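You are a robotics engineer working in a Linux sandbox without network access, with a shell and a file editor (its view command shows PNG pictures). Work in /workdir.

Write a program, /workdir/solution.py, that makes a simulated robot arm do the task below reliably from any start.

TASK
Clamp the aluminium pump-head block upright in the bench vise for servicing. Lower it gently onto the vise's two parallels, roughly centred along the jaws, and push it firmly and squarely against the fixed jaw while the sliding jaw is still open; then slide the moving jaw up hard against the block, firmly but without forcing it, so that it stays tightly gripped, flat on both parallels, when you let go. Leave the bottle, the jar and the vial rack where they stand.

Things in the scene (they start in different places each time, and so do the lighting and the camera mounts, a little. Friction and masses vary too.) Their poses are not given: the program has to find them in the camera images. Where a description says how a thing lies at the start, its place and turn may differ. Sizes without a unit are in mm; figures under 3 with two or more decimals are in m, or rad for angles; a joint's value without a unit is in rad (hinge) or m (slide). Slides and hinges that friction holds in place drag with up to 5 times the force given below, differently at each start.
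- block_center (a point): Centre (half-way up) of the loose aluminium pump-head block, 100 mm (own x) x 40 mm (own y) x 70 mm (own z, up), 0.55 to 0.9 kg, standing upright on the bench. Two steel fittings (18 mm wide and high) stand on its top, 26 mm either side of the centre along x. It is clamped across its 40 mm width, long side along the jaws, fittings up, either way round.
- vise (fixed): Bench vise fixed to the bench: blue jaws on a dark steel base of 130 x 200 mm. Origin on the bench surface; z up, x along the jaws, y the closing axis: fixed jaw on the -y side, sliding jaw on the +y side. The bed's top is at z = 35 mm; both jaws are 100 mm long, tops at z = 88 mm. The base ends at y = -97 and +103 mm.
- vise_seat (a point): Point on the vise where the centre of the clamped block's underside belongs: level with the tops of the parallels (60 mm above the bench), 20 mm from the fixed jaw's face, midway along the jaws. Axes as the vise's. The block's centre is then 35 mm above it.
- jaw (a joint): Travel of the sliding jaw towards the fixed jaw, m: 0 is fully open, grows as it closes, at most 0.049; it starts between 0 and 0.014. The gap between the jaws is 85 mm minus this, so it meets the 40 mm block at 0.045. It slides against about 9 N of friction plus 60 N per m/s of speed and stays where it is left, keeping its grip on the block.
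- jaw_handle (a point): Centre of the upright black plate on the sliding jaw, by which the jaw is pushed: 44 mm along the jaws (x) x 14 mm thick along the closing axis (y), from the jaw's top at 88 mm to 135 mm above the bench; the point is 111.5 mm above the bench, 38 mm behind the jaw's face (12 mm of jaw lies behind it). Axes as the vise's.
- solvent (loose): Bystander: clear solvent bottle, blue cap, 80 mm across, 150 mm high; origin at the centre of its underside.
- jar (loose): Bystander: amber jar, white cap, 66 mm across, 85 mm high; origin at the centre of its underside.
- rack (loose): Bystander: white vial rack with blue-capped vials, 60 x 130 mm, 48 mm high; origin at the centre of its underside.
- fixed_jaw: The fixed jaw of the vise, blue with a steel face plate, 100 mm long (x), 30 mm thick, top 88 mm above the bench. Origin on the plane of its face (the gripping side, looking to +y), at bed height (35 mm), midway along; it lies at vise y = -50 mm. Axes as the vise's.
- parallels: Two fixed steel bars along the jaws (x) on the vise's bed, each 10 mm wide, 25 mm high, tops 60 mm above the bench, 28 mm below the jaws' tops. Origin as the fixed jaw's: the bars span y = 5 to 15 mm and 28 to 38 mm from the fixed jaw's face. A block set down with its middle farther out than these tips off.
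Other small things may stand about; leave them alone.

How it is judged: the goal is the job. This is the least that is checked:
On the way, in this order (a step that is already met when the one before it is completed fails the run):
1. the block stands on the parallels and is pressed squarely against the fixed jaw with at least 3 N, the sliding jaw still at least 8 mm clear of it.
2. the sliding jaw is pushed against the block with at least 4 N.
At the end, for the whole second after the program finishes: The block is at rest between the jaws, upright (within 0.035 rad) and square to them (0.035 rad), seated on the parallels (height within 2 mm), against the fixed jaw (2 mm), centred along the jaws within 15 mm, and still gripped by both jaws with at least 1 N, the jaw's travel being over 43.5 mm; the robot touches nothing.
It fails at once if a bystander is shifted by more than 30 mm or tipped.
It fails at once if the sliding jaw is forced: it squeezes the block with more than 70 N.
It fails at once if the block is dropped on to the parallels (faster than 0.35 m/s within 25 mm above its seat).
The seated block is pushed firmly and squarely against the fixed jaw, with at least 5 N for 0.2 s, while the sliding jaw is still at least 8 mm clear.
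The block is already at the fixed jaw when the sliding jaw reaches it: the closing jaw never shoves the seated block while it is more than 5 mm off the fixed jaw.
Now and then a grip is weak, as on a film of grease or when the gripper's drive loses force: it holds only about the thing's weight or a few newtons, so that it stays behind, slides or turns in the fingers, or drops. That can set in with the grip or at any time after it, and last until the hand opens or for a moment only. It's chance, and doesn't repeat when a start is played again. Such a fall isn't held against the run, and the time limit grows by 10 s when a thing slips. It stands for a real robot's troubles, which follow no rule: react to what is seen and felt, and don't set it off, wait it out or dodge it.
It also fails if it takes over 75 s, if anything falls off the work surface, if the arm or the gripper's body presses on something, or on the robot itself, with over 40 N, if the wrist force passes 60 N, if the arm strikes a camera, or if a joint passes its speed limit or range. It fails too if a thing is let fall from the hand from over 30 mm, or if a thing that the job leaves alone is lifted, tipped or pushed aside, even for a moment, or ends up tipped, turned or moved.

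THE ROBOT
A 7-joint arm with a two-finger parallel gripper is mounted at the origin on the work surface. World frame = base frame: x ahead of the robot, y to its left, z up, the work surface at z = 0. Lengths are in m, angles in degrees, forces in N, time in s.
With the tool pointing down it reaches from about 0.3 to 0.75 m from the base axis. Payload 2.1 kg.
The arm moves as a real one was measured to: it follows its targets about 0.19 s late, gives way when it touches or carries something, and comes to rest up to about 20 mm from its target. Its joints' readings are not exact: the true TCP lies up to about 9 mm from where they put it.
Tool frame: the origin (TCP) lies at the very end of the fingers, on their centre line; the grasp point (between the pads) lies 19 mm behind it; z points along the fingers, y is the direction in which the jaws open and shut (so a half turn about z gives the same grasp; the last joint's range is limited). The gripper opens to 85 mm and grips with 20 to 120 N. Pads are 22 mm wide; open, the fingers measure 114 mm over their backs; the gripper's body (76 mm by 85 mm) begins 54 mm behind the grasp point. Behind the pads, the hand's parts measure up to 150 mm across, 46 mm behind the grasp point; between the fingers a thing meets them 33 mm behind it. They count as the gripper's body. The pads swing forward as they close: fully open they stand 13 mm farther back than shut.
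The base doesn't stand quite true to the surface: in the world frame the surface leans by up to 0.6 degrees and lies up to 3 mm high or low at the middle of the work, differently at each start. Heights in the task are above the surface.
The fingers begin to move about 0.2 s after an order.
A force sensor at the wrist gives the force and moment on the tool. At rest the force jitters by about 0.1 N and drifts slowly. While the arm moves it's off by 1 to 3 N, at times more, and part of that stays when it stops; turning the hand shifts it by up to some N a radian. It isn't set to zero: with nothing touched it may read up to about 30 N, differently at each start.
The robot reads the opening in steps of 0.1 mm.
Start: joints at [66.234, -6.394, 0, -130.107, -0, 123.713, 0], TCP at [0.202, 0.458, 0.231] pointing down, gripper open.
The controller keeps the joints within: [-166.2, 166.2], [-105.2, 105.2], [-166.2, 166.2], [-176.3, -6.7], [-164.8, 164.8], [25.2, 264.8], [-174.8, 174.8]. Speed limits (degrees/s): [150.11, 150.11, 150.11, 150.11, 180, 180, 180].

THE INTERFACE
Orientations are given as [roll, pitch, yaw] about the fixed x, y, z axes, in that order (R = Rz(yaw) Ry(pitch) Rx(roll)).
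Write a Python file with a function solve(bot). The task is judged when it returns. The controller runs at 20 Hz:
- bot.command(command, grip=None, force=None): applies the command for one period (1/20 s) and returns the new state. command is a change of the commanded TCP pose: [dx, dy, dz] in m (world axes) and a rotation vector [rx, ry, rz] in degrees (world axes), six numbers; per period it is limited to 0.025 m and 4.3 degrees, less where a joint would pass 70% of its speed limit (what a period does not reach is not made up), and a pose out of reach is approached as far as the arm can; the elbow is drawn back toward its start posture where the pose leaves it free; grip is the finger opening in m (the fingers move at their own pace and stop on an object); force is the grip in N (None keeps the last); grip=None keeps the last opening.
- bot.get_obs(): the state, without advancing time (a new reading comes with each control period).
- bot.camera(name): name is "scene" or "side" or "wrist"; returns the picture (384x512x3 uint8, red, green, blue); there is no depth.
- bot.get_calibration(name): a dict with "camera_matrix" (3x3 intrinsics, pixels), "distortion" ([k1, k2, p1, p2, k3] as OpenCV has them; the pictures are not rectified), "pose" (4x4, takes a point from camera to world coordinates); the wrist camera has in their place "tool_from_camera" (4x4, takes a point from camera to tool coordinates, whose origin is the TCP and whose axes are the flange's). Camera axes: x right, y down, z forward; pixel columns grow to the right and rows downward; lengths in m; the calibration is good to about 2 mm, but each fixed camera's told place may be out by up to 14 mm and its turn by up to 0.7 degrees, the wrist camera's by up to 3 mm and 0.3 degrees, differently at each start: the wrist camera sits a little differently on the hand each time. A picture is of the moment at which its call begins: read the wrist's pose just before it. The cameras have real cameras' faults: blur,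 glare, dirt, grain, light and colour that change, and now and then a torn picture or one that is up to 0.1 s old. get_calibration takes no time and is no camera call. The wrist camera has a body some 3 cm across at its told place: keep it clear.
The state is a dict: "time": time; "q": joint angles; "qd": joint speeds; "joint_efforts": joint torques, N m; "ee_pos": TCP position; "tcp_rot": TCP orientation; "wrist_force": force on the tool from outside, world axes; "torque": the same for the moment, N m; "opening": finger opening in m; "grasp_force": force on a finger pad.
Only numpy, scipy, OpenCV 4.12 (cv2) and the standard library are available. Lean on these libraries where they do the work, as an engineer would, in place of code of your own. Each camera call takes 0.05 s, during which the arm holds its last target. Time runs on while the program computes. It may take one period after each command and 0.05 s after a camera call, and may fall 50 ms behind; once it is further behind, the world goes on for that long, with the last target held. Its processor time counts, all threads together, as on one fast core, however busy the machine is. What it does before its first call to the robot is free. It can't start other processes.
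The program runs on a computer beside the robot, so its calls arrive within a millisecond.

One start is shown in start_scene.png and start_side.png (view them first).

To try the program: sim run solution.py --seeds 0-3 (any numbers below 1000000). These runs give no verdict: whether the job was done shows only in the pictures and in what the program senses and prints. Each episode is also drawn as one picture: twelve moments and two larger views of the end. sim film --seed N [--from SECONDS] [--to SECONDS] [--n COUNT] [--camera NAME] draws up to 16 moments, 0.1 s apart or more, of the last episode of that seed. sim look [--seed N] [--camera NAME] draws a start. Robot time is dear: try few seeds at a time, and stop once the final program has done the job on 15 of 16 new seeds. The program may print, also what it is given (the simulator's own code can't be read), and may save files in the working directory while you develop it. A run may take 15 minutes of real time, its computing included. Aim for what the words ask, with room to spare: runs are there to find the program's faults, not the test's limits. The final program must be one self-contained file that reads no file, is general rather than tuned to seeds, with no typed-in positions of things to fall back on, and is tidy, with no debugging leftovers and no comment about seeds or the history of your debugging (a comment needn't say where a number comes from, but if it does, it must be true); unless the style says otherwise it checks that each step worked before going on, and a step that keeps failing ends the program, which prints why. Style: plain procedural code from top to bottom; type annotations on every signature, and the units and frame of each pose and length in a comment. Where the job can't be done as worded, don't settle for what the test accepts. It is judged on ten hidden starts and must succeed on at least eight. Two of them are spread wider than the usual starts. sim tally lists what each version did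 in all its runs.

```bash
cd /workdir; ls -la; sim --help; nproc; python3 --version
```

View /workdir/start_scene.png

View /workdir/start_side.png

```text
total 424
drwxr-xr-x  3 agent agent   4096 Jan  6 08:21 .
drwxr-xr-x 23 root  root    4096 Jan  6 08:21 ..
drwxr-xr-x  2 agent agent   4096 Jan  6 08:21 pics
-rw-r--r--  1 agent agent 206901 Jan  1  1970 start_scene.png
-rw-r--r--  1 agent agent 212772 Jan  1  1970 start_side.png
usage: sim [-h] {run,look,film,tally} ...

positional arguments:
  {run,look,film,tally}

options:
  -h, --help            show this help message and exit
4
Python 3.13.15
```

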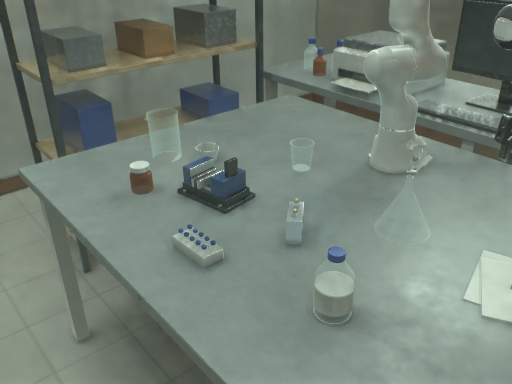

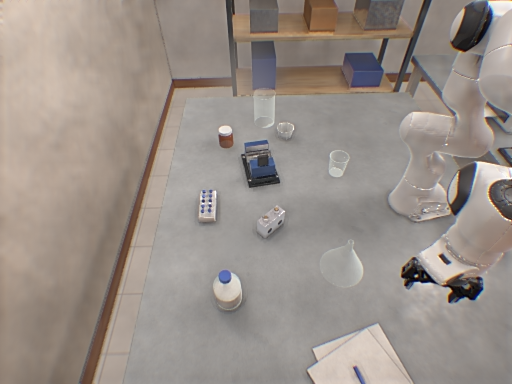

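```bash
cd /workdir; for c in run look film tally; do sim $c --help; done; ls pics; sim look --seed 1; sim look --seed 1 --camera wrist; python3 -c "import cv2,scipy,numpy;print(cv2.__version__,scipy.__version__,numpy.__version__)"; python3 -c "import matplotlib"
```

```text
usage: sim run [-h] [--seeds SEEDS] [--film] program

positional arguments:
  program

options:
  -h, --help     show this help message and exit
  --seeds SEEDS
  --film
usage: sim look [-h] [--seed SEED] [--camera CAMERA]

options:
  -h, --help       show this help message and exit
  --seed SEED
  --camera CAMERA
usage: sim film [-h] [--seed SEED] [--from START] [--to STOP] [--n N]
                [--camera CAMERA]

options:
  -h, --help       show this help message and exit
  --seed SEED
  --from START
  --to STOP
  --n N
  --camera CAMERA
usage: sim tally [-h] [program]

positional arguments:
  program

options:
  -h, --help  show this help message and exit
picture: /workdir/pics/look_1.png
picture: /workdir/pics/look_2.png
4.12.0 1.16.1 2.3.5
Traceback (most recent call last):
  File "<string>", line 1, in <module>
    import matplotlib
ModuleNotFoundError: No module named 'matplotlib'
```

View /workdir/pics/look_1.png

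View /workdir/pics/look_2.png

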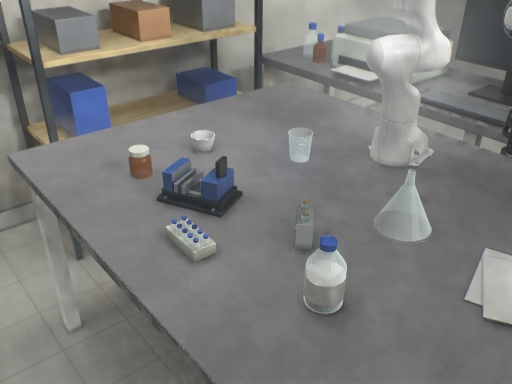

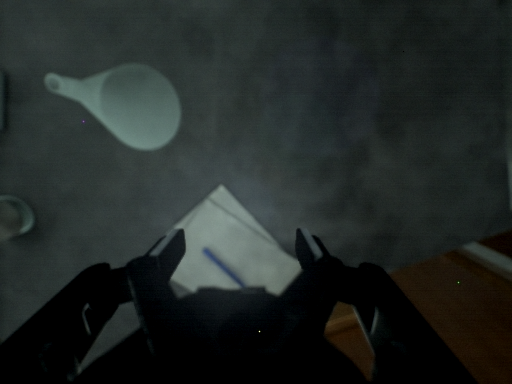

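```bash
cd /workdir; mkdir -p d; cat > p0.py <<'E'
import numpy as np, cv2, pickle, time
def solve(bot):
    np.set_printoptions(precision=4,suppress=True)
    o=bot.get_obs(); print(o)
    for n in ('scene','side','wrist'): print(n,bot.get_calibration(n))
E
sim run p0.py --seeds 0
for s in 2 3 4 5 6 7 8 9 10; do sim look --seed $s --camera side; done
python3 -c "
import cv2,numpy as np
im=[cv2.imread(f'pics/look_{i}.png') for i in range(3,12)]
cv2.imwrite('m.png',np.vstack([np.hstack(im[i:i+3]) for i in (0,3,6)]))"
```

View /workdir/m.png

```text
seed 0: ran (1.3 s)
  peaks (forces smoothed over 0.04 s; joint_speed as a share of its limit): {'wrist_N': 0.04, 'joint_speed': 0.0}
  printed:
    {'time': 0.0, 'q': array([  66.2329,   -6.0421,    0.0019, -130.072 ,   -0.0005,  123.7154,
              0.0019]), 'qd': array([-0.1173, -0.033 , -0.1109,  0.0015,  0.0525,  0.174 ,  0.0035]), 'joint_efforts': array([ -0.07  , -27.8789,  -0.1853,  23.3019,   0.6614,   2.5294,
            -0.0598]), 'ee_pos': array([0.2014, 0.4573, 0.2285]), 'tcp_rot': array([179.9993,   0.3145,  66.2332]), 'wrist_force': array([  3.3715,   6.4188, -10.7476]), 'torque': array([ 0.1492, -0.2032, -0.0777]), 'grasp_force': 0.0, 'opening': 0.08537600000000001}
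    scene {'camera_matrix': array([[493.3333,   0.    , 255.5   ],
           [  0.    , 493.3333, 191.5   ],
           [  0.    ,   0.    ,   1.    ]]), 'distortion': array([0., 0., 0., 0., 0.]), 'pose': array([[-0.7788,  0.3116, -0.5445,  1.2594],
           [ 0.6271,  0.4117, -0.6613,  0.8334],
           [ 0.0181, -0.8564, -0.516 ,  0.7375],
           [ 0.    ,  0.    ,  0.    ,  1.    ]])}
    side {'camera_matrix': array([[313.136,   0.   , 255.148],
           [  0.   , 312.776, 190.724],
           [  0.   ,   0.   ,   1.   ]]), 'distortion': array([-0.0547,  0.0615,  0.0004,  0.0008, -0.0205]), 'pose': array([[-0.9996, -0.027 , -0.0034,  0.5968],
           [-0.0178,  0.7411, -0.6711,  0.7528],
           [ 0.0206, -0.6708, -0.7413,  0.9313],
           [ 0.    ,  0.    ,  0.    ,  1.    ]])}
    wrist {'camera_matrix': array([[186.2558,   0.    , 252.2041],
           [  0.    , 186.0217, 194.7643],
           [  0.    ,   0.    ,   1.    ]]), 'distortion': array([0., 0., 0., 0., 0.]), 'tool_from_camera': array([[-0.0005,  0.9589,  0.2839, -0.0716],
           [-1.    , -0.0005, -0.0001, -0.0066],
           [ 0.    , -0.2839,  0.9589, -0.1423],
           [ 0.    ,  0.    ,  0.    ,  1.    ]])}
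1 run
picture: /workdir/pics/look_3.png
picture: /workdir/pics/look_4.png
picture: /workdir/pics/look_5.png
picture: /workdir/pics/look_6.png
picture: /workdir/pics/look_7.png
picture: /workdir/pics/look_8.png
picture: /workdir/pics/look_9.png
picture: /workdir/pics/look_10.png
picture: /workdir/pics/look_11.png
```

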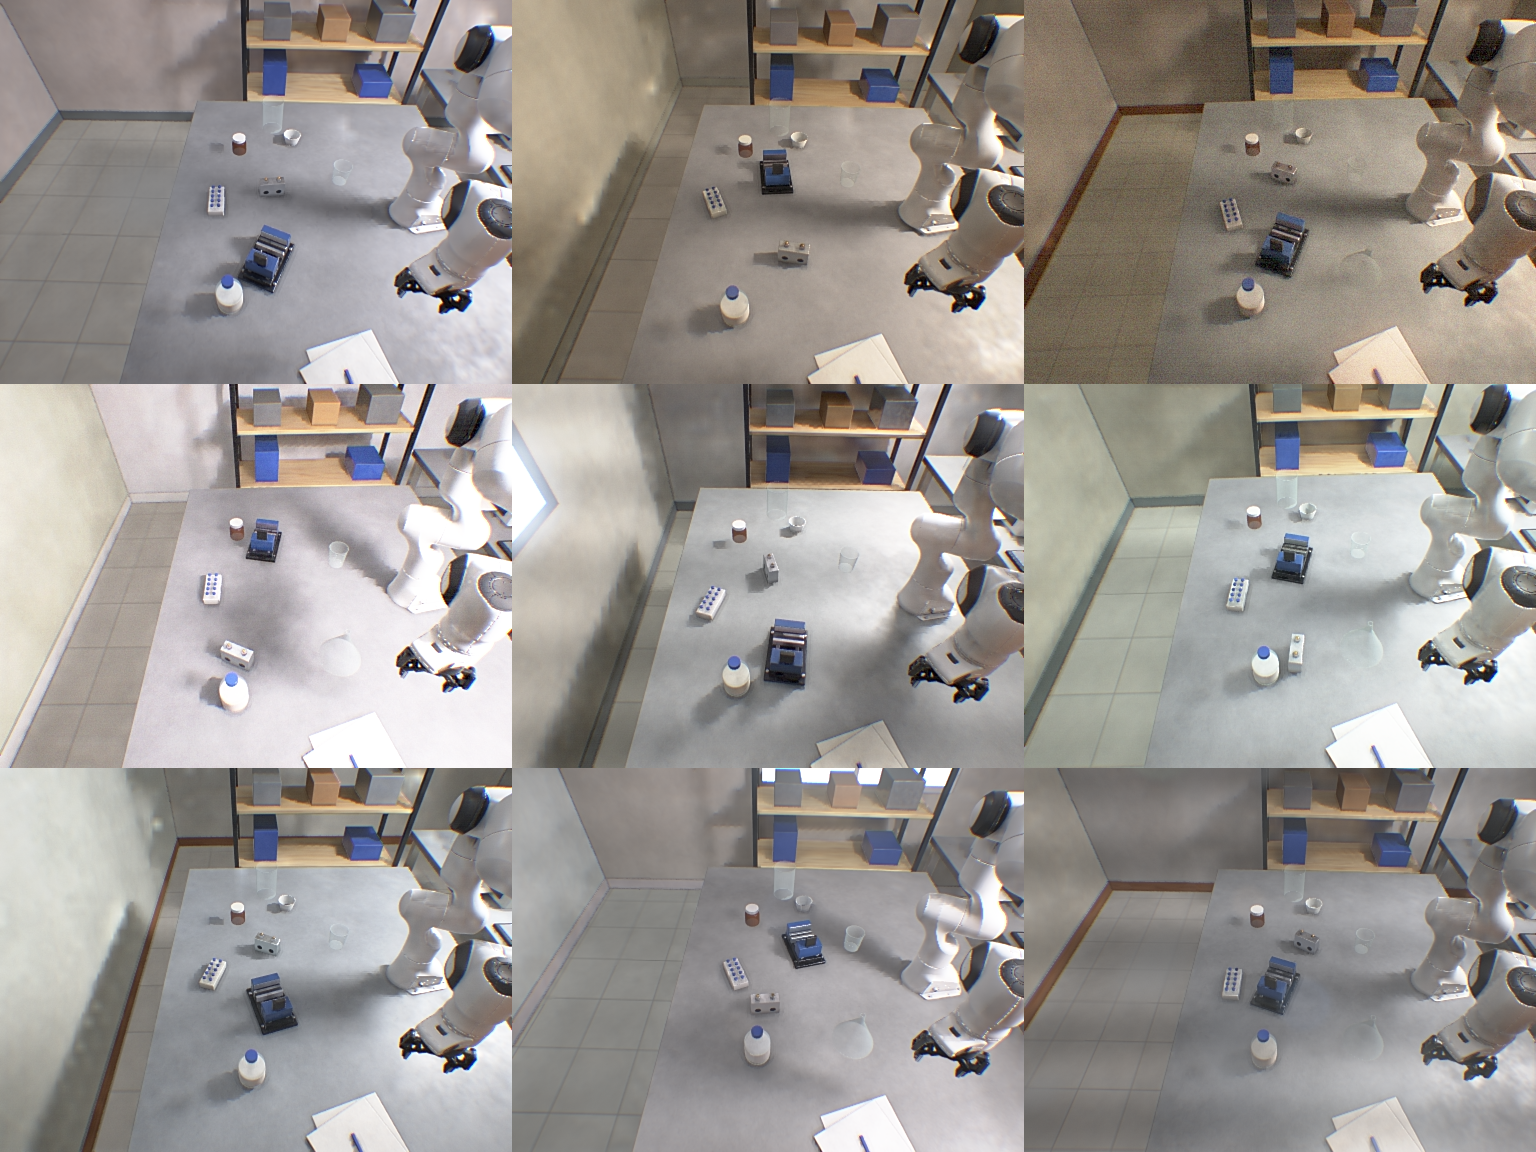

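```bash
cd /workdir; cat > p1.py <<'E'
import numpy as np, cv2, pickle, time, os
from scipy.spatial.transform import Rotation as Ro
def solve(bot):
    np.set_printoptions(precision=4,suppress=True)
    o=bot.get_obs()
    D=dict(cal={n:bot.get_calibration(n) for n in ('scene','side','wrist')},shots=[],log=[])
    def shot(n):
        o=bot.get_obs(); D['shots'].append((n,o,bot.camera(n)))
    for i in range(3): shot('scene'); shot('side')
    S=dict(p=o['ee_pos'].copy(),R=Ro.from_euler('xyz',o['tcp_rot'],degrees=True))
    def go(p,yaw,T,hold=20):
        p0,R0=S['p'].copy(),S['R']; R1=Ro.from_euler('xyz',[180,0,yaw],degrees=True)
        rv=(R1*R0.inv()).as_rotvec(degrees=True); n=int(T*20); s0=0
        for i in range(1,n+hold+1):
            u=min(1,i/n); s=u*u*(3-2*u)
            o=bot.command(np.r_[(np.array(p)-p0)*(s-s0),rv*(s-s0)]); s0=s
            D['log'].append((p0+(np.array(p)-p0)*s,(Ro.from_rotvec(rv*s,degrees=True)*R0).as_rotvec(),o))
        S['p']=np.array(p); S['R']=R1
        print(p,yaw,o['ee_pos']-p,o['tcp_rot'],o['wrist_force'],o['q'])
    go([.5,.17,.22],0,2); shot('wrist');shot('wrist'); shot('scene'); shot('side')
    go([.5,-.15,.22],0,1.5); shot('wrist');shot('wrist'); shot('scene'); shot('side')
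    go([.52,0,.2],90,2); shot('wrist');shot('wrist')
    k=len(os.listdir('d')); pickle.dump(D,open(f'd/a{k}.pkl','wb'))
E
sim run p1.py --seeds 1-4
cat > v.py <<'E'
import pickle,cv2,numpy as np
rows=[]
for k in range(4):
    D=pickle.load(open(f'd/a{k}.pkl','rb'))
    rows.append(np.hstack([s[2] for s in D['shots'] if s[0]=='wrist'][::2]))
cv2.imwrite('m.png',np.vstack(rows)[...,::-1])
E
python3 v.py
```

View /workdir/m.png

```text
seed 1: ran (10.6 s)
  peaks (forces smoothed over 0.04 s; joint_speed as a share of its limit): {'wrist_N': 1.12, 'joint_speed': 0.31}
  printed:
    [0.5, 0.17, 0.22] 0 [-0.0034 -0.0046 -0.0021] [179.2116  -0.0449   1.2473] [ 0.3999 -6.124  -2.7453] [  31.4676   -1.5088  -12.6649 -126.426    -1.3339  124.7515   18.3228]
    [0.5, -0.15, 0.22] 0 [-0.0059  0.0007 -0.0014] [179.4833   0.4535  -0.3964] [ 0.2122 -6.2868 -2.6858] [   0.1206   -2.7559  -16.5314 -127.6995   -1.7107  124.7517  -15.0174]
    [0.52, 0, 0.2] 90 [-0.004  -0.0029  0.0001] [-178.817     0.4898   89.4128] [ 1.0795 -5.9946 -2.6785] [   2.0021   -0.6938   -2.1158 -128.0978   -0.6265  126.2157  -89.1456]
seed 2: ran (10.6 s)
  peaks (forces smoothed over 0.04 s; joint_speed as a share of its limit): {'wrist_N': 1.11, 'joint_speed': 0.31}
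  printed:
    [0.5, 0.17, 0.22] 0 [-0.0034 -0.0046 -0.0021] [179.2153  -0.0433   1.2459] [-0.1742 -2.6452 -9.2662] [  31.4666   -1.5077  -12.6647 -126.4244   -1.3288  124.7507   18.3205]
    [0.5, -0.15, 0.22] 0 [-0.0059  0.0007 -0.0014] [179.487    0.4531  -0.3973] [-0.4215 -2.5034 -9.1372] [   0.1189   -2.7509  -16.5281 -127.6952   -1.7044  124.7516  -15.0186]
    [0.52, 0, 0.2] 90 [-0.004  -0.0029  0.0001] [-178.818     0.4917   89.4123] [-0.1191 -2.4726 -9.3717] [   1.9994   -0.6936   -2.1124 -128.0979   -0.6289  126.217   -89.143 ]
seed 3: ran (10.6 s)
  peaks (forces smoothed over 0.04 s; joint_speed as a share of its limit): {'wrist_N': 1.1, 'joint_speed': 0.31}
  printed:
    [0.5, 0.17, 0.22] 0 [-0.0035 -0.0046 -0.0021] [179.2099  -0.0395   1.2503] [ 3.1636 -0.3848  0.0484] [  31.47     -1.5085  -12.6652 -126.4288   -1.3338  124.749    18.3218]
    [0.5, -0.15, 0.22] 0 [-0.006   0.0007 -0.0014] [179.4838   0.4555  -0.3938] [ 2.9931 -0.2122  0.0015] [   0.1202   -2.7569  -16.5303 -127.7013   -1.7112  124.7505  -15.019 ]
    [0.52, 0, 0.2] 90 [-0.004  -0.0028  0.0001] [-178.8193    0.4906   89.4209] [ 2.8958 -0.1153 -0.1957] [   2.0032   -0.6997   -2.1124 -128.107    -0.6279  126.2215  -89.1484]
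seed 4: ran (10.6 s)
  peaks (forces smoothed over 0.04 s; joint_speed as a share of its limit): {'wrist_N': 1.11, 'joint_speed': 0.31}
  printed:
    [0.5, 0.17, 0.22] 0 [-0.0034 -0.0046 -0.0021] [179.2108  -0.044    1.2439] [-7.5032 -0.261  -2.012 ] [  31.4657   -1.5082  -12.6651 -126.4273   -1.3344  124.7522   18.3244]
    [0.5, -0.15, 0.22] 0 [-0.0059  0.0007 -0.0014] [179.4841   0.4536  -0.3978] [-7.4602 -0.2511 -2.3978] [   0.1215   -2.7541  -16.5309 -127.6969   -1.7092  124.7505  -15.0156]
    [0.52, 0, 0.2] 90 [-0.004  -0.0029  0.0001] [-178.8173    0.4912   89.4132] [-7.4259 -0.6832 -2.0707] [   1.9998   -0.694    -2.1144 -128.1003   -0.6283  126.2182  -89.1457]
seed 1 drawn, picture: /workdir/pics/film_5_1.png
seed 2 drawn, picture: /workdir/pics/film_5_2.png
seed 3 drawn, picture: /workdir/pics/film_5_3.png
seed 4 drawn, picture: /workdir/pics/film_5_4.png
4 run
```

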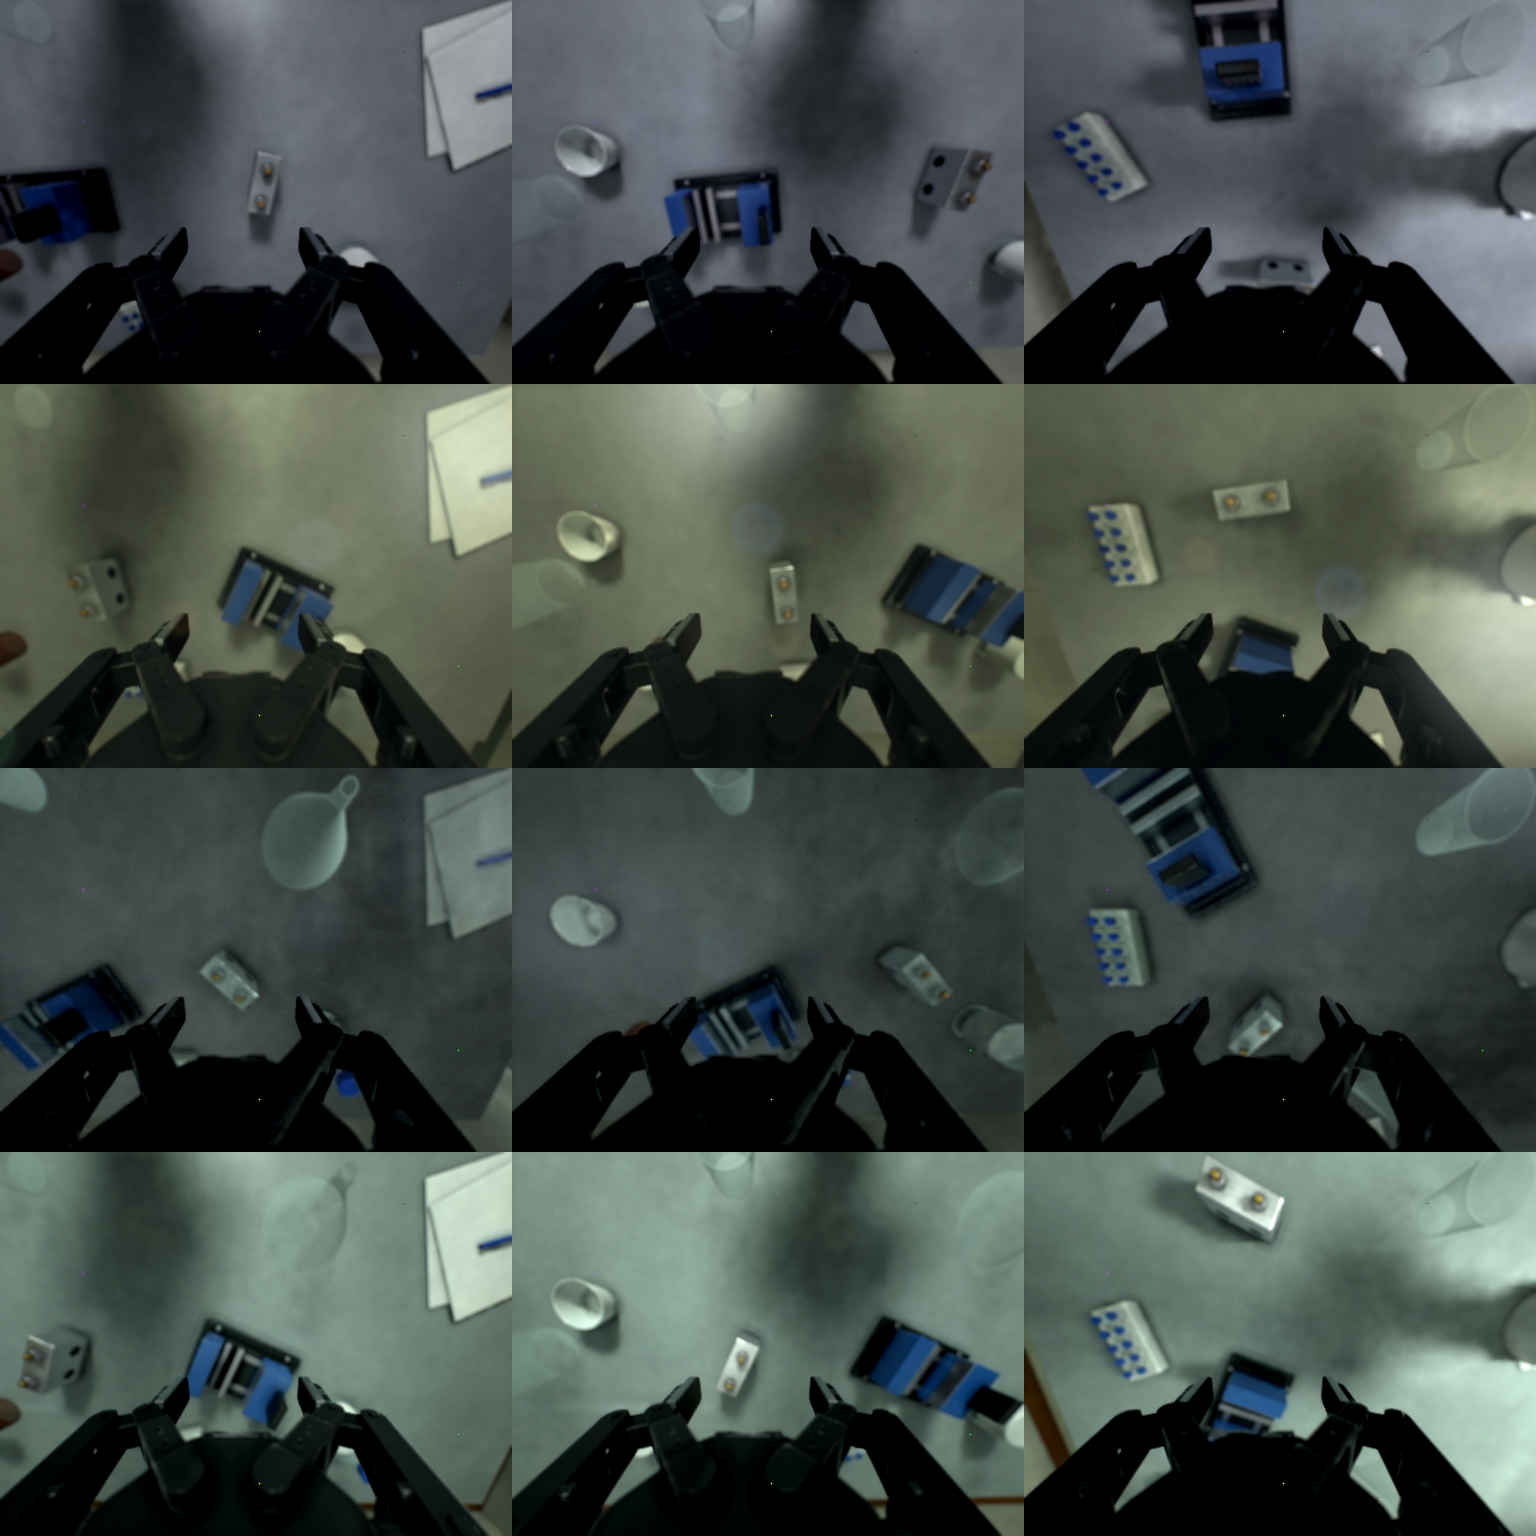

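```bash
cd /workdir; cat > v.py <<'E'
import pickle,cv2,numpy as np
np.set_printoptions(precision=4,suppress=True,linewidth=160)
L=[pickle.load(open(f'd/a{k}.pkl','rb')) for k in range(4)]
def cr(k,n,i,x,y,r=64):
    im=[s[2] for s in L[k]['shots'] if s[0]==n][i]
    im=cv2.getRectSubPix(im,(2*r,2*r),(x,y))
    im=(255*(im/255)**.7).astype(np.uint8)
    return cv2.resize(im,(512,512),interpolation=cv2.INTER_CUBIC)
t=[cr(0,'wrist',2,212,205),cr(0,'wrist',4,215,64),cr(1,'wrist',0,275,205),cr(0,'wrist',2,440,180),cr(3,'wrist',4,215,50),cr(2,'wrist',0,230,210),cr(0,'scene',0,200,185,48),cr(1,'side',0,268,258,40),cr(1,'scene',0,300,240,64)]
cv2.imwrite('m.png',np.vstack([np.hstack(t[i:i+3]) for i in (0,3,6)])[...,::-1])
for D in L: print(D['cal']['wrist'])
for p,r,o in L[0]['log'][60:110:2]: print(round(o['time'],2),p,o['ee_pos']-p,o['tcp_rot'],o['wrist_force'])
E
python3 v.py
```

View /workdir/m.png

```text
{'camera_matrix': array([[186.2558,   0.    , 252.2041],
       [  0.    , 186.0217, 194.7643],
       [  0.    ,   0.    ,   1.    ]]), 'distortion': array([0., 0., 0., 0., 0.]), 'tool_from_camera': array([[-0.0005,  0.9589,  0.2839, -0.0716],
       [-1.    , -0.0005, -0.0001, -0.0066],
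       [ 0.    , -0.2839,  0.9589, -0.1423],
       [ 0.    ,  0.    ,  0.    ,  1.    ]])}
{'camera_matrix': array([[186.2558,   0.    , 252.2041],
       [  0.    , 186.0217, 194.7643],
       [  0.    ,   0.    ,   1.    ]]), 'distortion': array([0., 0., 0., 0., 0.]), 'tool_from_camera': array([[-0.0005,  0.9589,  0.2839, -0.0716],
       [-1.    , -0.0005, -0.0001, -0.0066],
       [ 0.    , -0.2839,  0.9589, -0.1423],
       [ 0.    ,  0.    ,  0.    ,  1.    ]])}
{'camera_matrix': array([[186.2558,   0.    , 252.2041],
       [  0.    , 186.0217, 194.7643],
       [  0.    ,   0.    ,   1.    ]]), 'distortion': array([0., 0., 0., 0., 0.]), 'tool_from_camera': array([[-0.0005,  0.9589,  0.2839, -0.0716],
       [-1.    , -0.0005, -0.0001, -0.0066],
       [ 0.    , -0.2839,  0.9589, -0.1423],
       [ 0.    ,  0.    ,  0.    ,  1.    ]])}
{'camera_matrix': array([[186.2558,   0.    , 252.2041],
       [  0.    , 186.0217, 194.7643],
       [  0.    ,   0.    ,   1.    ]]), 'distortion': array([0., 0., 0., 0., 0.]), 'tool_from_camera': array([[-0.0005,  0.9589,  0.2839, -0.0716],
       [-1.    , -0.0005, -0.0001, -0.0066],
       [ 0.    , -0.2839,  0.9589, -0.1423],
       [ 0.    ,  0.    ,  0.    ,  1.    ]])}
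3.55 [0.5   0.169 0.22 ] [-0.0034 -0.0035 -0.002 ] [179.2091  -0.0512   1.2432] [ 3.0507 -0.3539  0.2312]
3.65 [0.5   0.161 0.22 ] [-0.0034  0.0042 -0.002 ] [179.2068  -0.0502   1.2208] [ 2.9641 -0.2489  0.1132]
3.75 [0.5    0.1463 0.22  ] [-0.0027  0.0169 -0.002 ] [179.2058  -0.0547   0.9865] [2.6917 0.8701 0.155 ]
3.85 [0.5    0.1259 0.22  ] [-0.0006  0.0307 -0.002 ] [179.2037  -0.0516   0.277 ] [2.4249 0.5864 0.0369]
3.95 [0.5    0.1009 0.22  ] [ 0.003   0.0428 -0.0023] [179.1948  -0.0006  -0.1808] [3.1306 1.1823 0.4814]
4.05 [0.5    0.0725 0.22  ] [ 0.0063  0.0511 -0.0035] [179.1858   0.208   -0.3783] [3.0243 0.5992 0.5058]
4.15 [0.5    0.0418 0.22  ] [ 0.0083  0.0552 -0.0047] [179.2693   0.4738  -0.529 ] [ 3.7695  0.3395 -0.5647]
4.25 [0.5  0.01 0.22] [ 0.0091  0.0563 -0.005 ] [179.4551   0.6646  -0.6636] [ 3.5837 -0.3413 -0.0682]
4.35 [ 0.5    -0.0218  0.22  ] [ 0.0087  0.0552 -0.0044] [179.6093   0.721   -0.7565] [ 3.2304 -0.9229 -0.4074]
4.45 [ 0.5    -0.0525  0.22  ] [ 0.0077  0.0526 -0.0034] [179.7603   0.6873  -0.8219] [ 2.4567 -0.3522  0.6989]
4.55 [ 0.5    -0.0809  0.22  ] [ 0.0062  0.0489 -0.0026] [179.9131   0.6106  -0.8611] [3.4134 0.4026 0.7411]
4.65 [ 0.5    -0.1059  0.22  ] [ 0.0034  0.0438 -0.0026] [-179.9606    0.607    -0.8541] [ 3.2636 -0.5175  0.219 ]
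4.75 [ 0.5    -0.1263  0.22  ] [-0.0007  0.0373 -0.0028] [-179.8607    0.6152   -0.8212] [ 3.3304 -0.7319 -0.104 ]
4.85 [ 0.5   -0.141  0.22 ] [-0.0047  0.0291 -0.0023] [-179.8038    0.5386   -0.7726] [ 2.5885 -0.2687 -1.1925]
4.95 [ 0.5   -0.149  0.22 ] [-0.0071  0.0187 -0.0012] [-179.8463    0.3766   -0.7348] [ 1.9355 -0.8091 -0.0752]
5.05 [ 0.5  -0.15  0.22] [-0.0079  0.0068 -0.0002] [-179.9809    0.2453   -0.7194] [ 3.0405 -1.3436 -0.0317]
5.15 [ 0.5  -0.15  0.22] [-0.0078 -0.     -0.0002] [179.8906   0.2345  -0.745 ] [ 2.9614 -1.0432  0.0522]
5.25 [ 0.5  -0.15  0.22] [-0.0072 -0.0014 -0.0008] [179.7911   0.3039  -0.7246] [ 2.9889 -0.6021 -0.0153]
5.35 [ 0.5  -0.15  0.22] [-0.0064  0.     -0.0013] [179.7138   0.3836  -0.5315] [ 3.3232 -0.0796 -0.0006]
5.45 [ 0.5  -0.15  0.22] [-0.0059  0.0014 -0.0017] [179.6589   0.4348  -0.3525] [ 3.3096 -0.0931  0.245 ]
5.55 [ 0.5  -0.15  0.22] [-0.0057  0.0019 -0.0018] [179.6168   0.453   -0.2917] [ 3.2425 -0.2254 -0.0338]
5.65 [ 0.5  -0.15  0.22] [-0.0057  0.0016 -0.0017] [179.5862   0.4539  -0.3136] [ 3.2963 -0.1502  0.0393]
5.75 [ 0.5  -0.15  0.22] [-0.0058  0.0011 -0.0016] [179.5548   0.4523  -0.359 ] [ 3.2862 -0.1554  0.2349]
5.85 [ 0.5  -0.15  0.22] [-0.0059  0.0008 -0.0015] [179.5264   0.4542  -0.387 ] [ 3.2358 -0.1989  0.004 ]
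5.95 [ 0.5  -0.15  0.22] [-0.0059  0.0007 -0.0014] [179.4978   0.4509  -0.3942] [ 3.2491 -0.2543  0.056 ]
```

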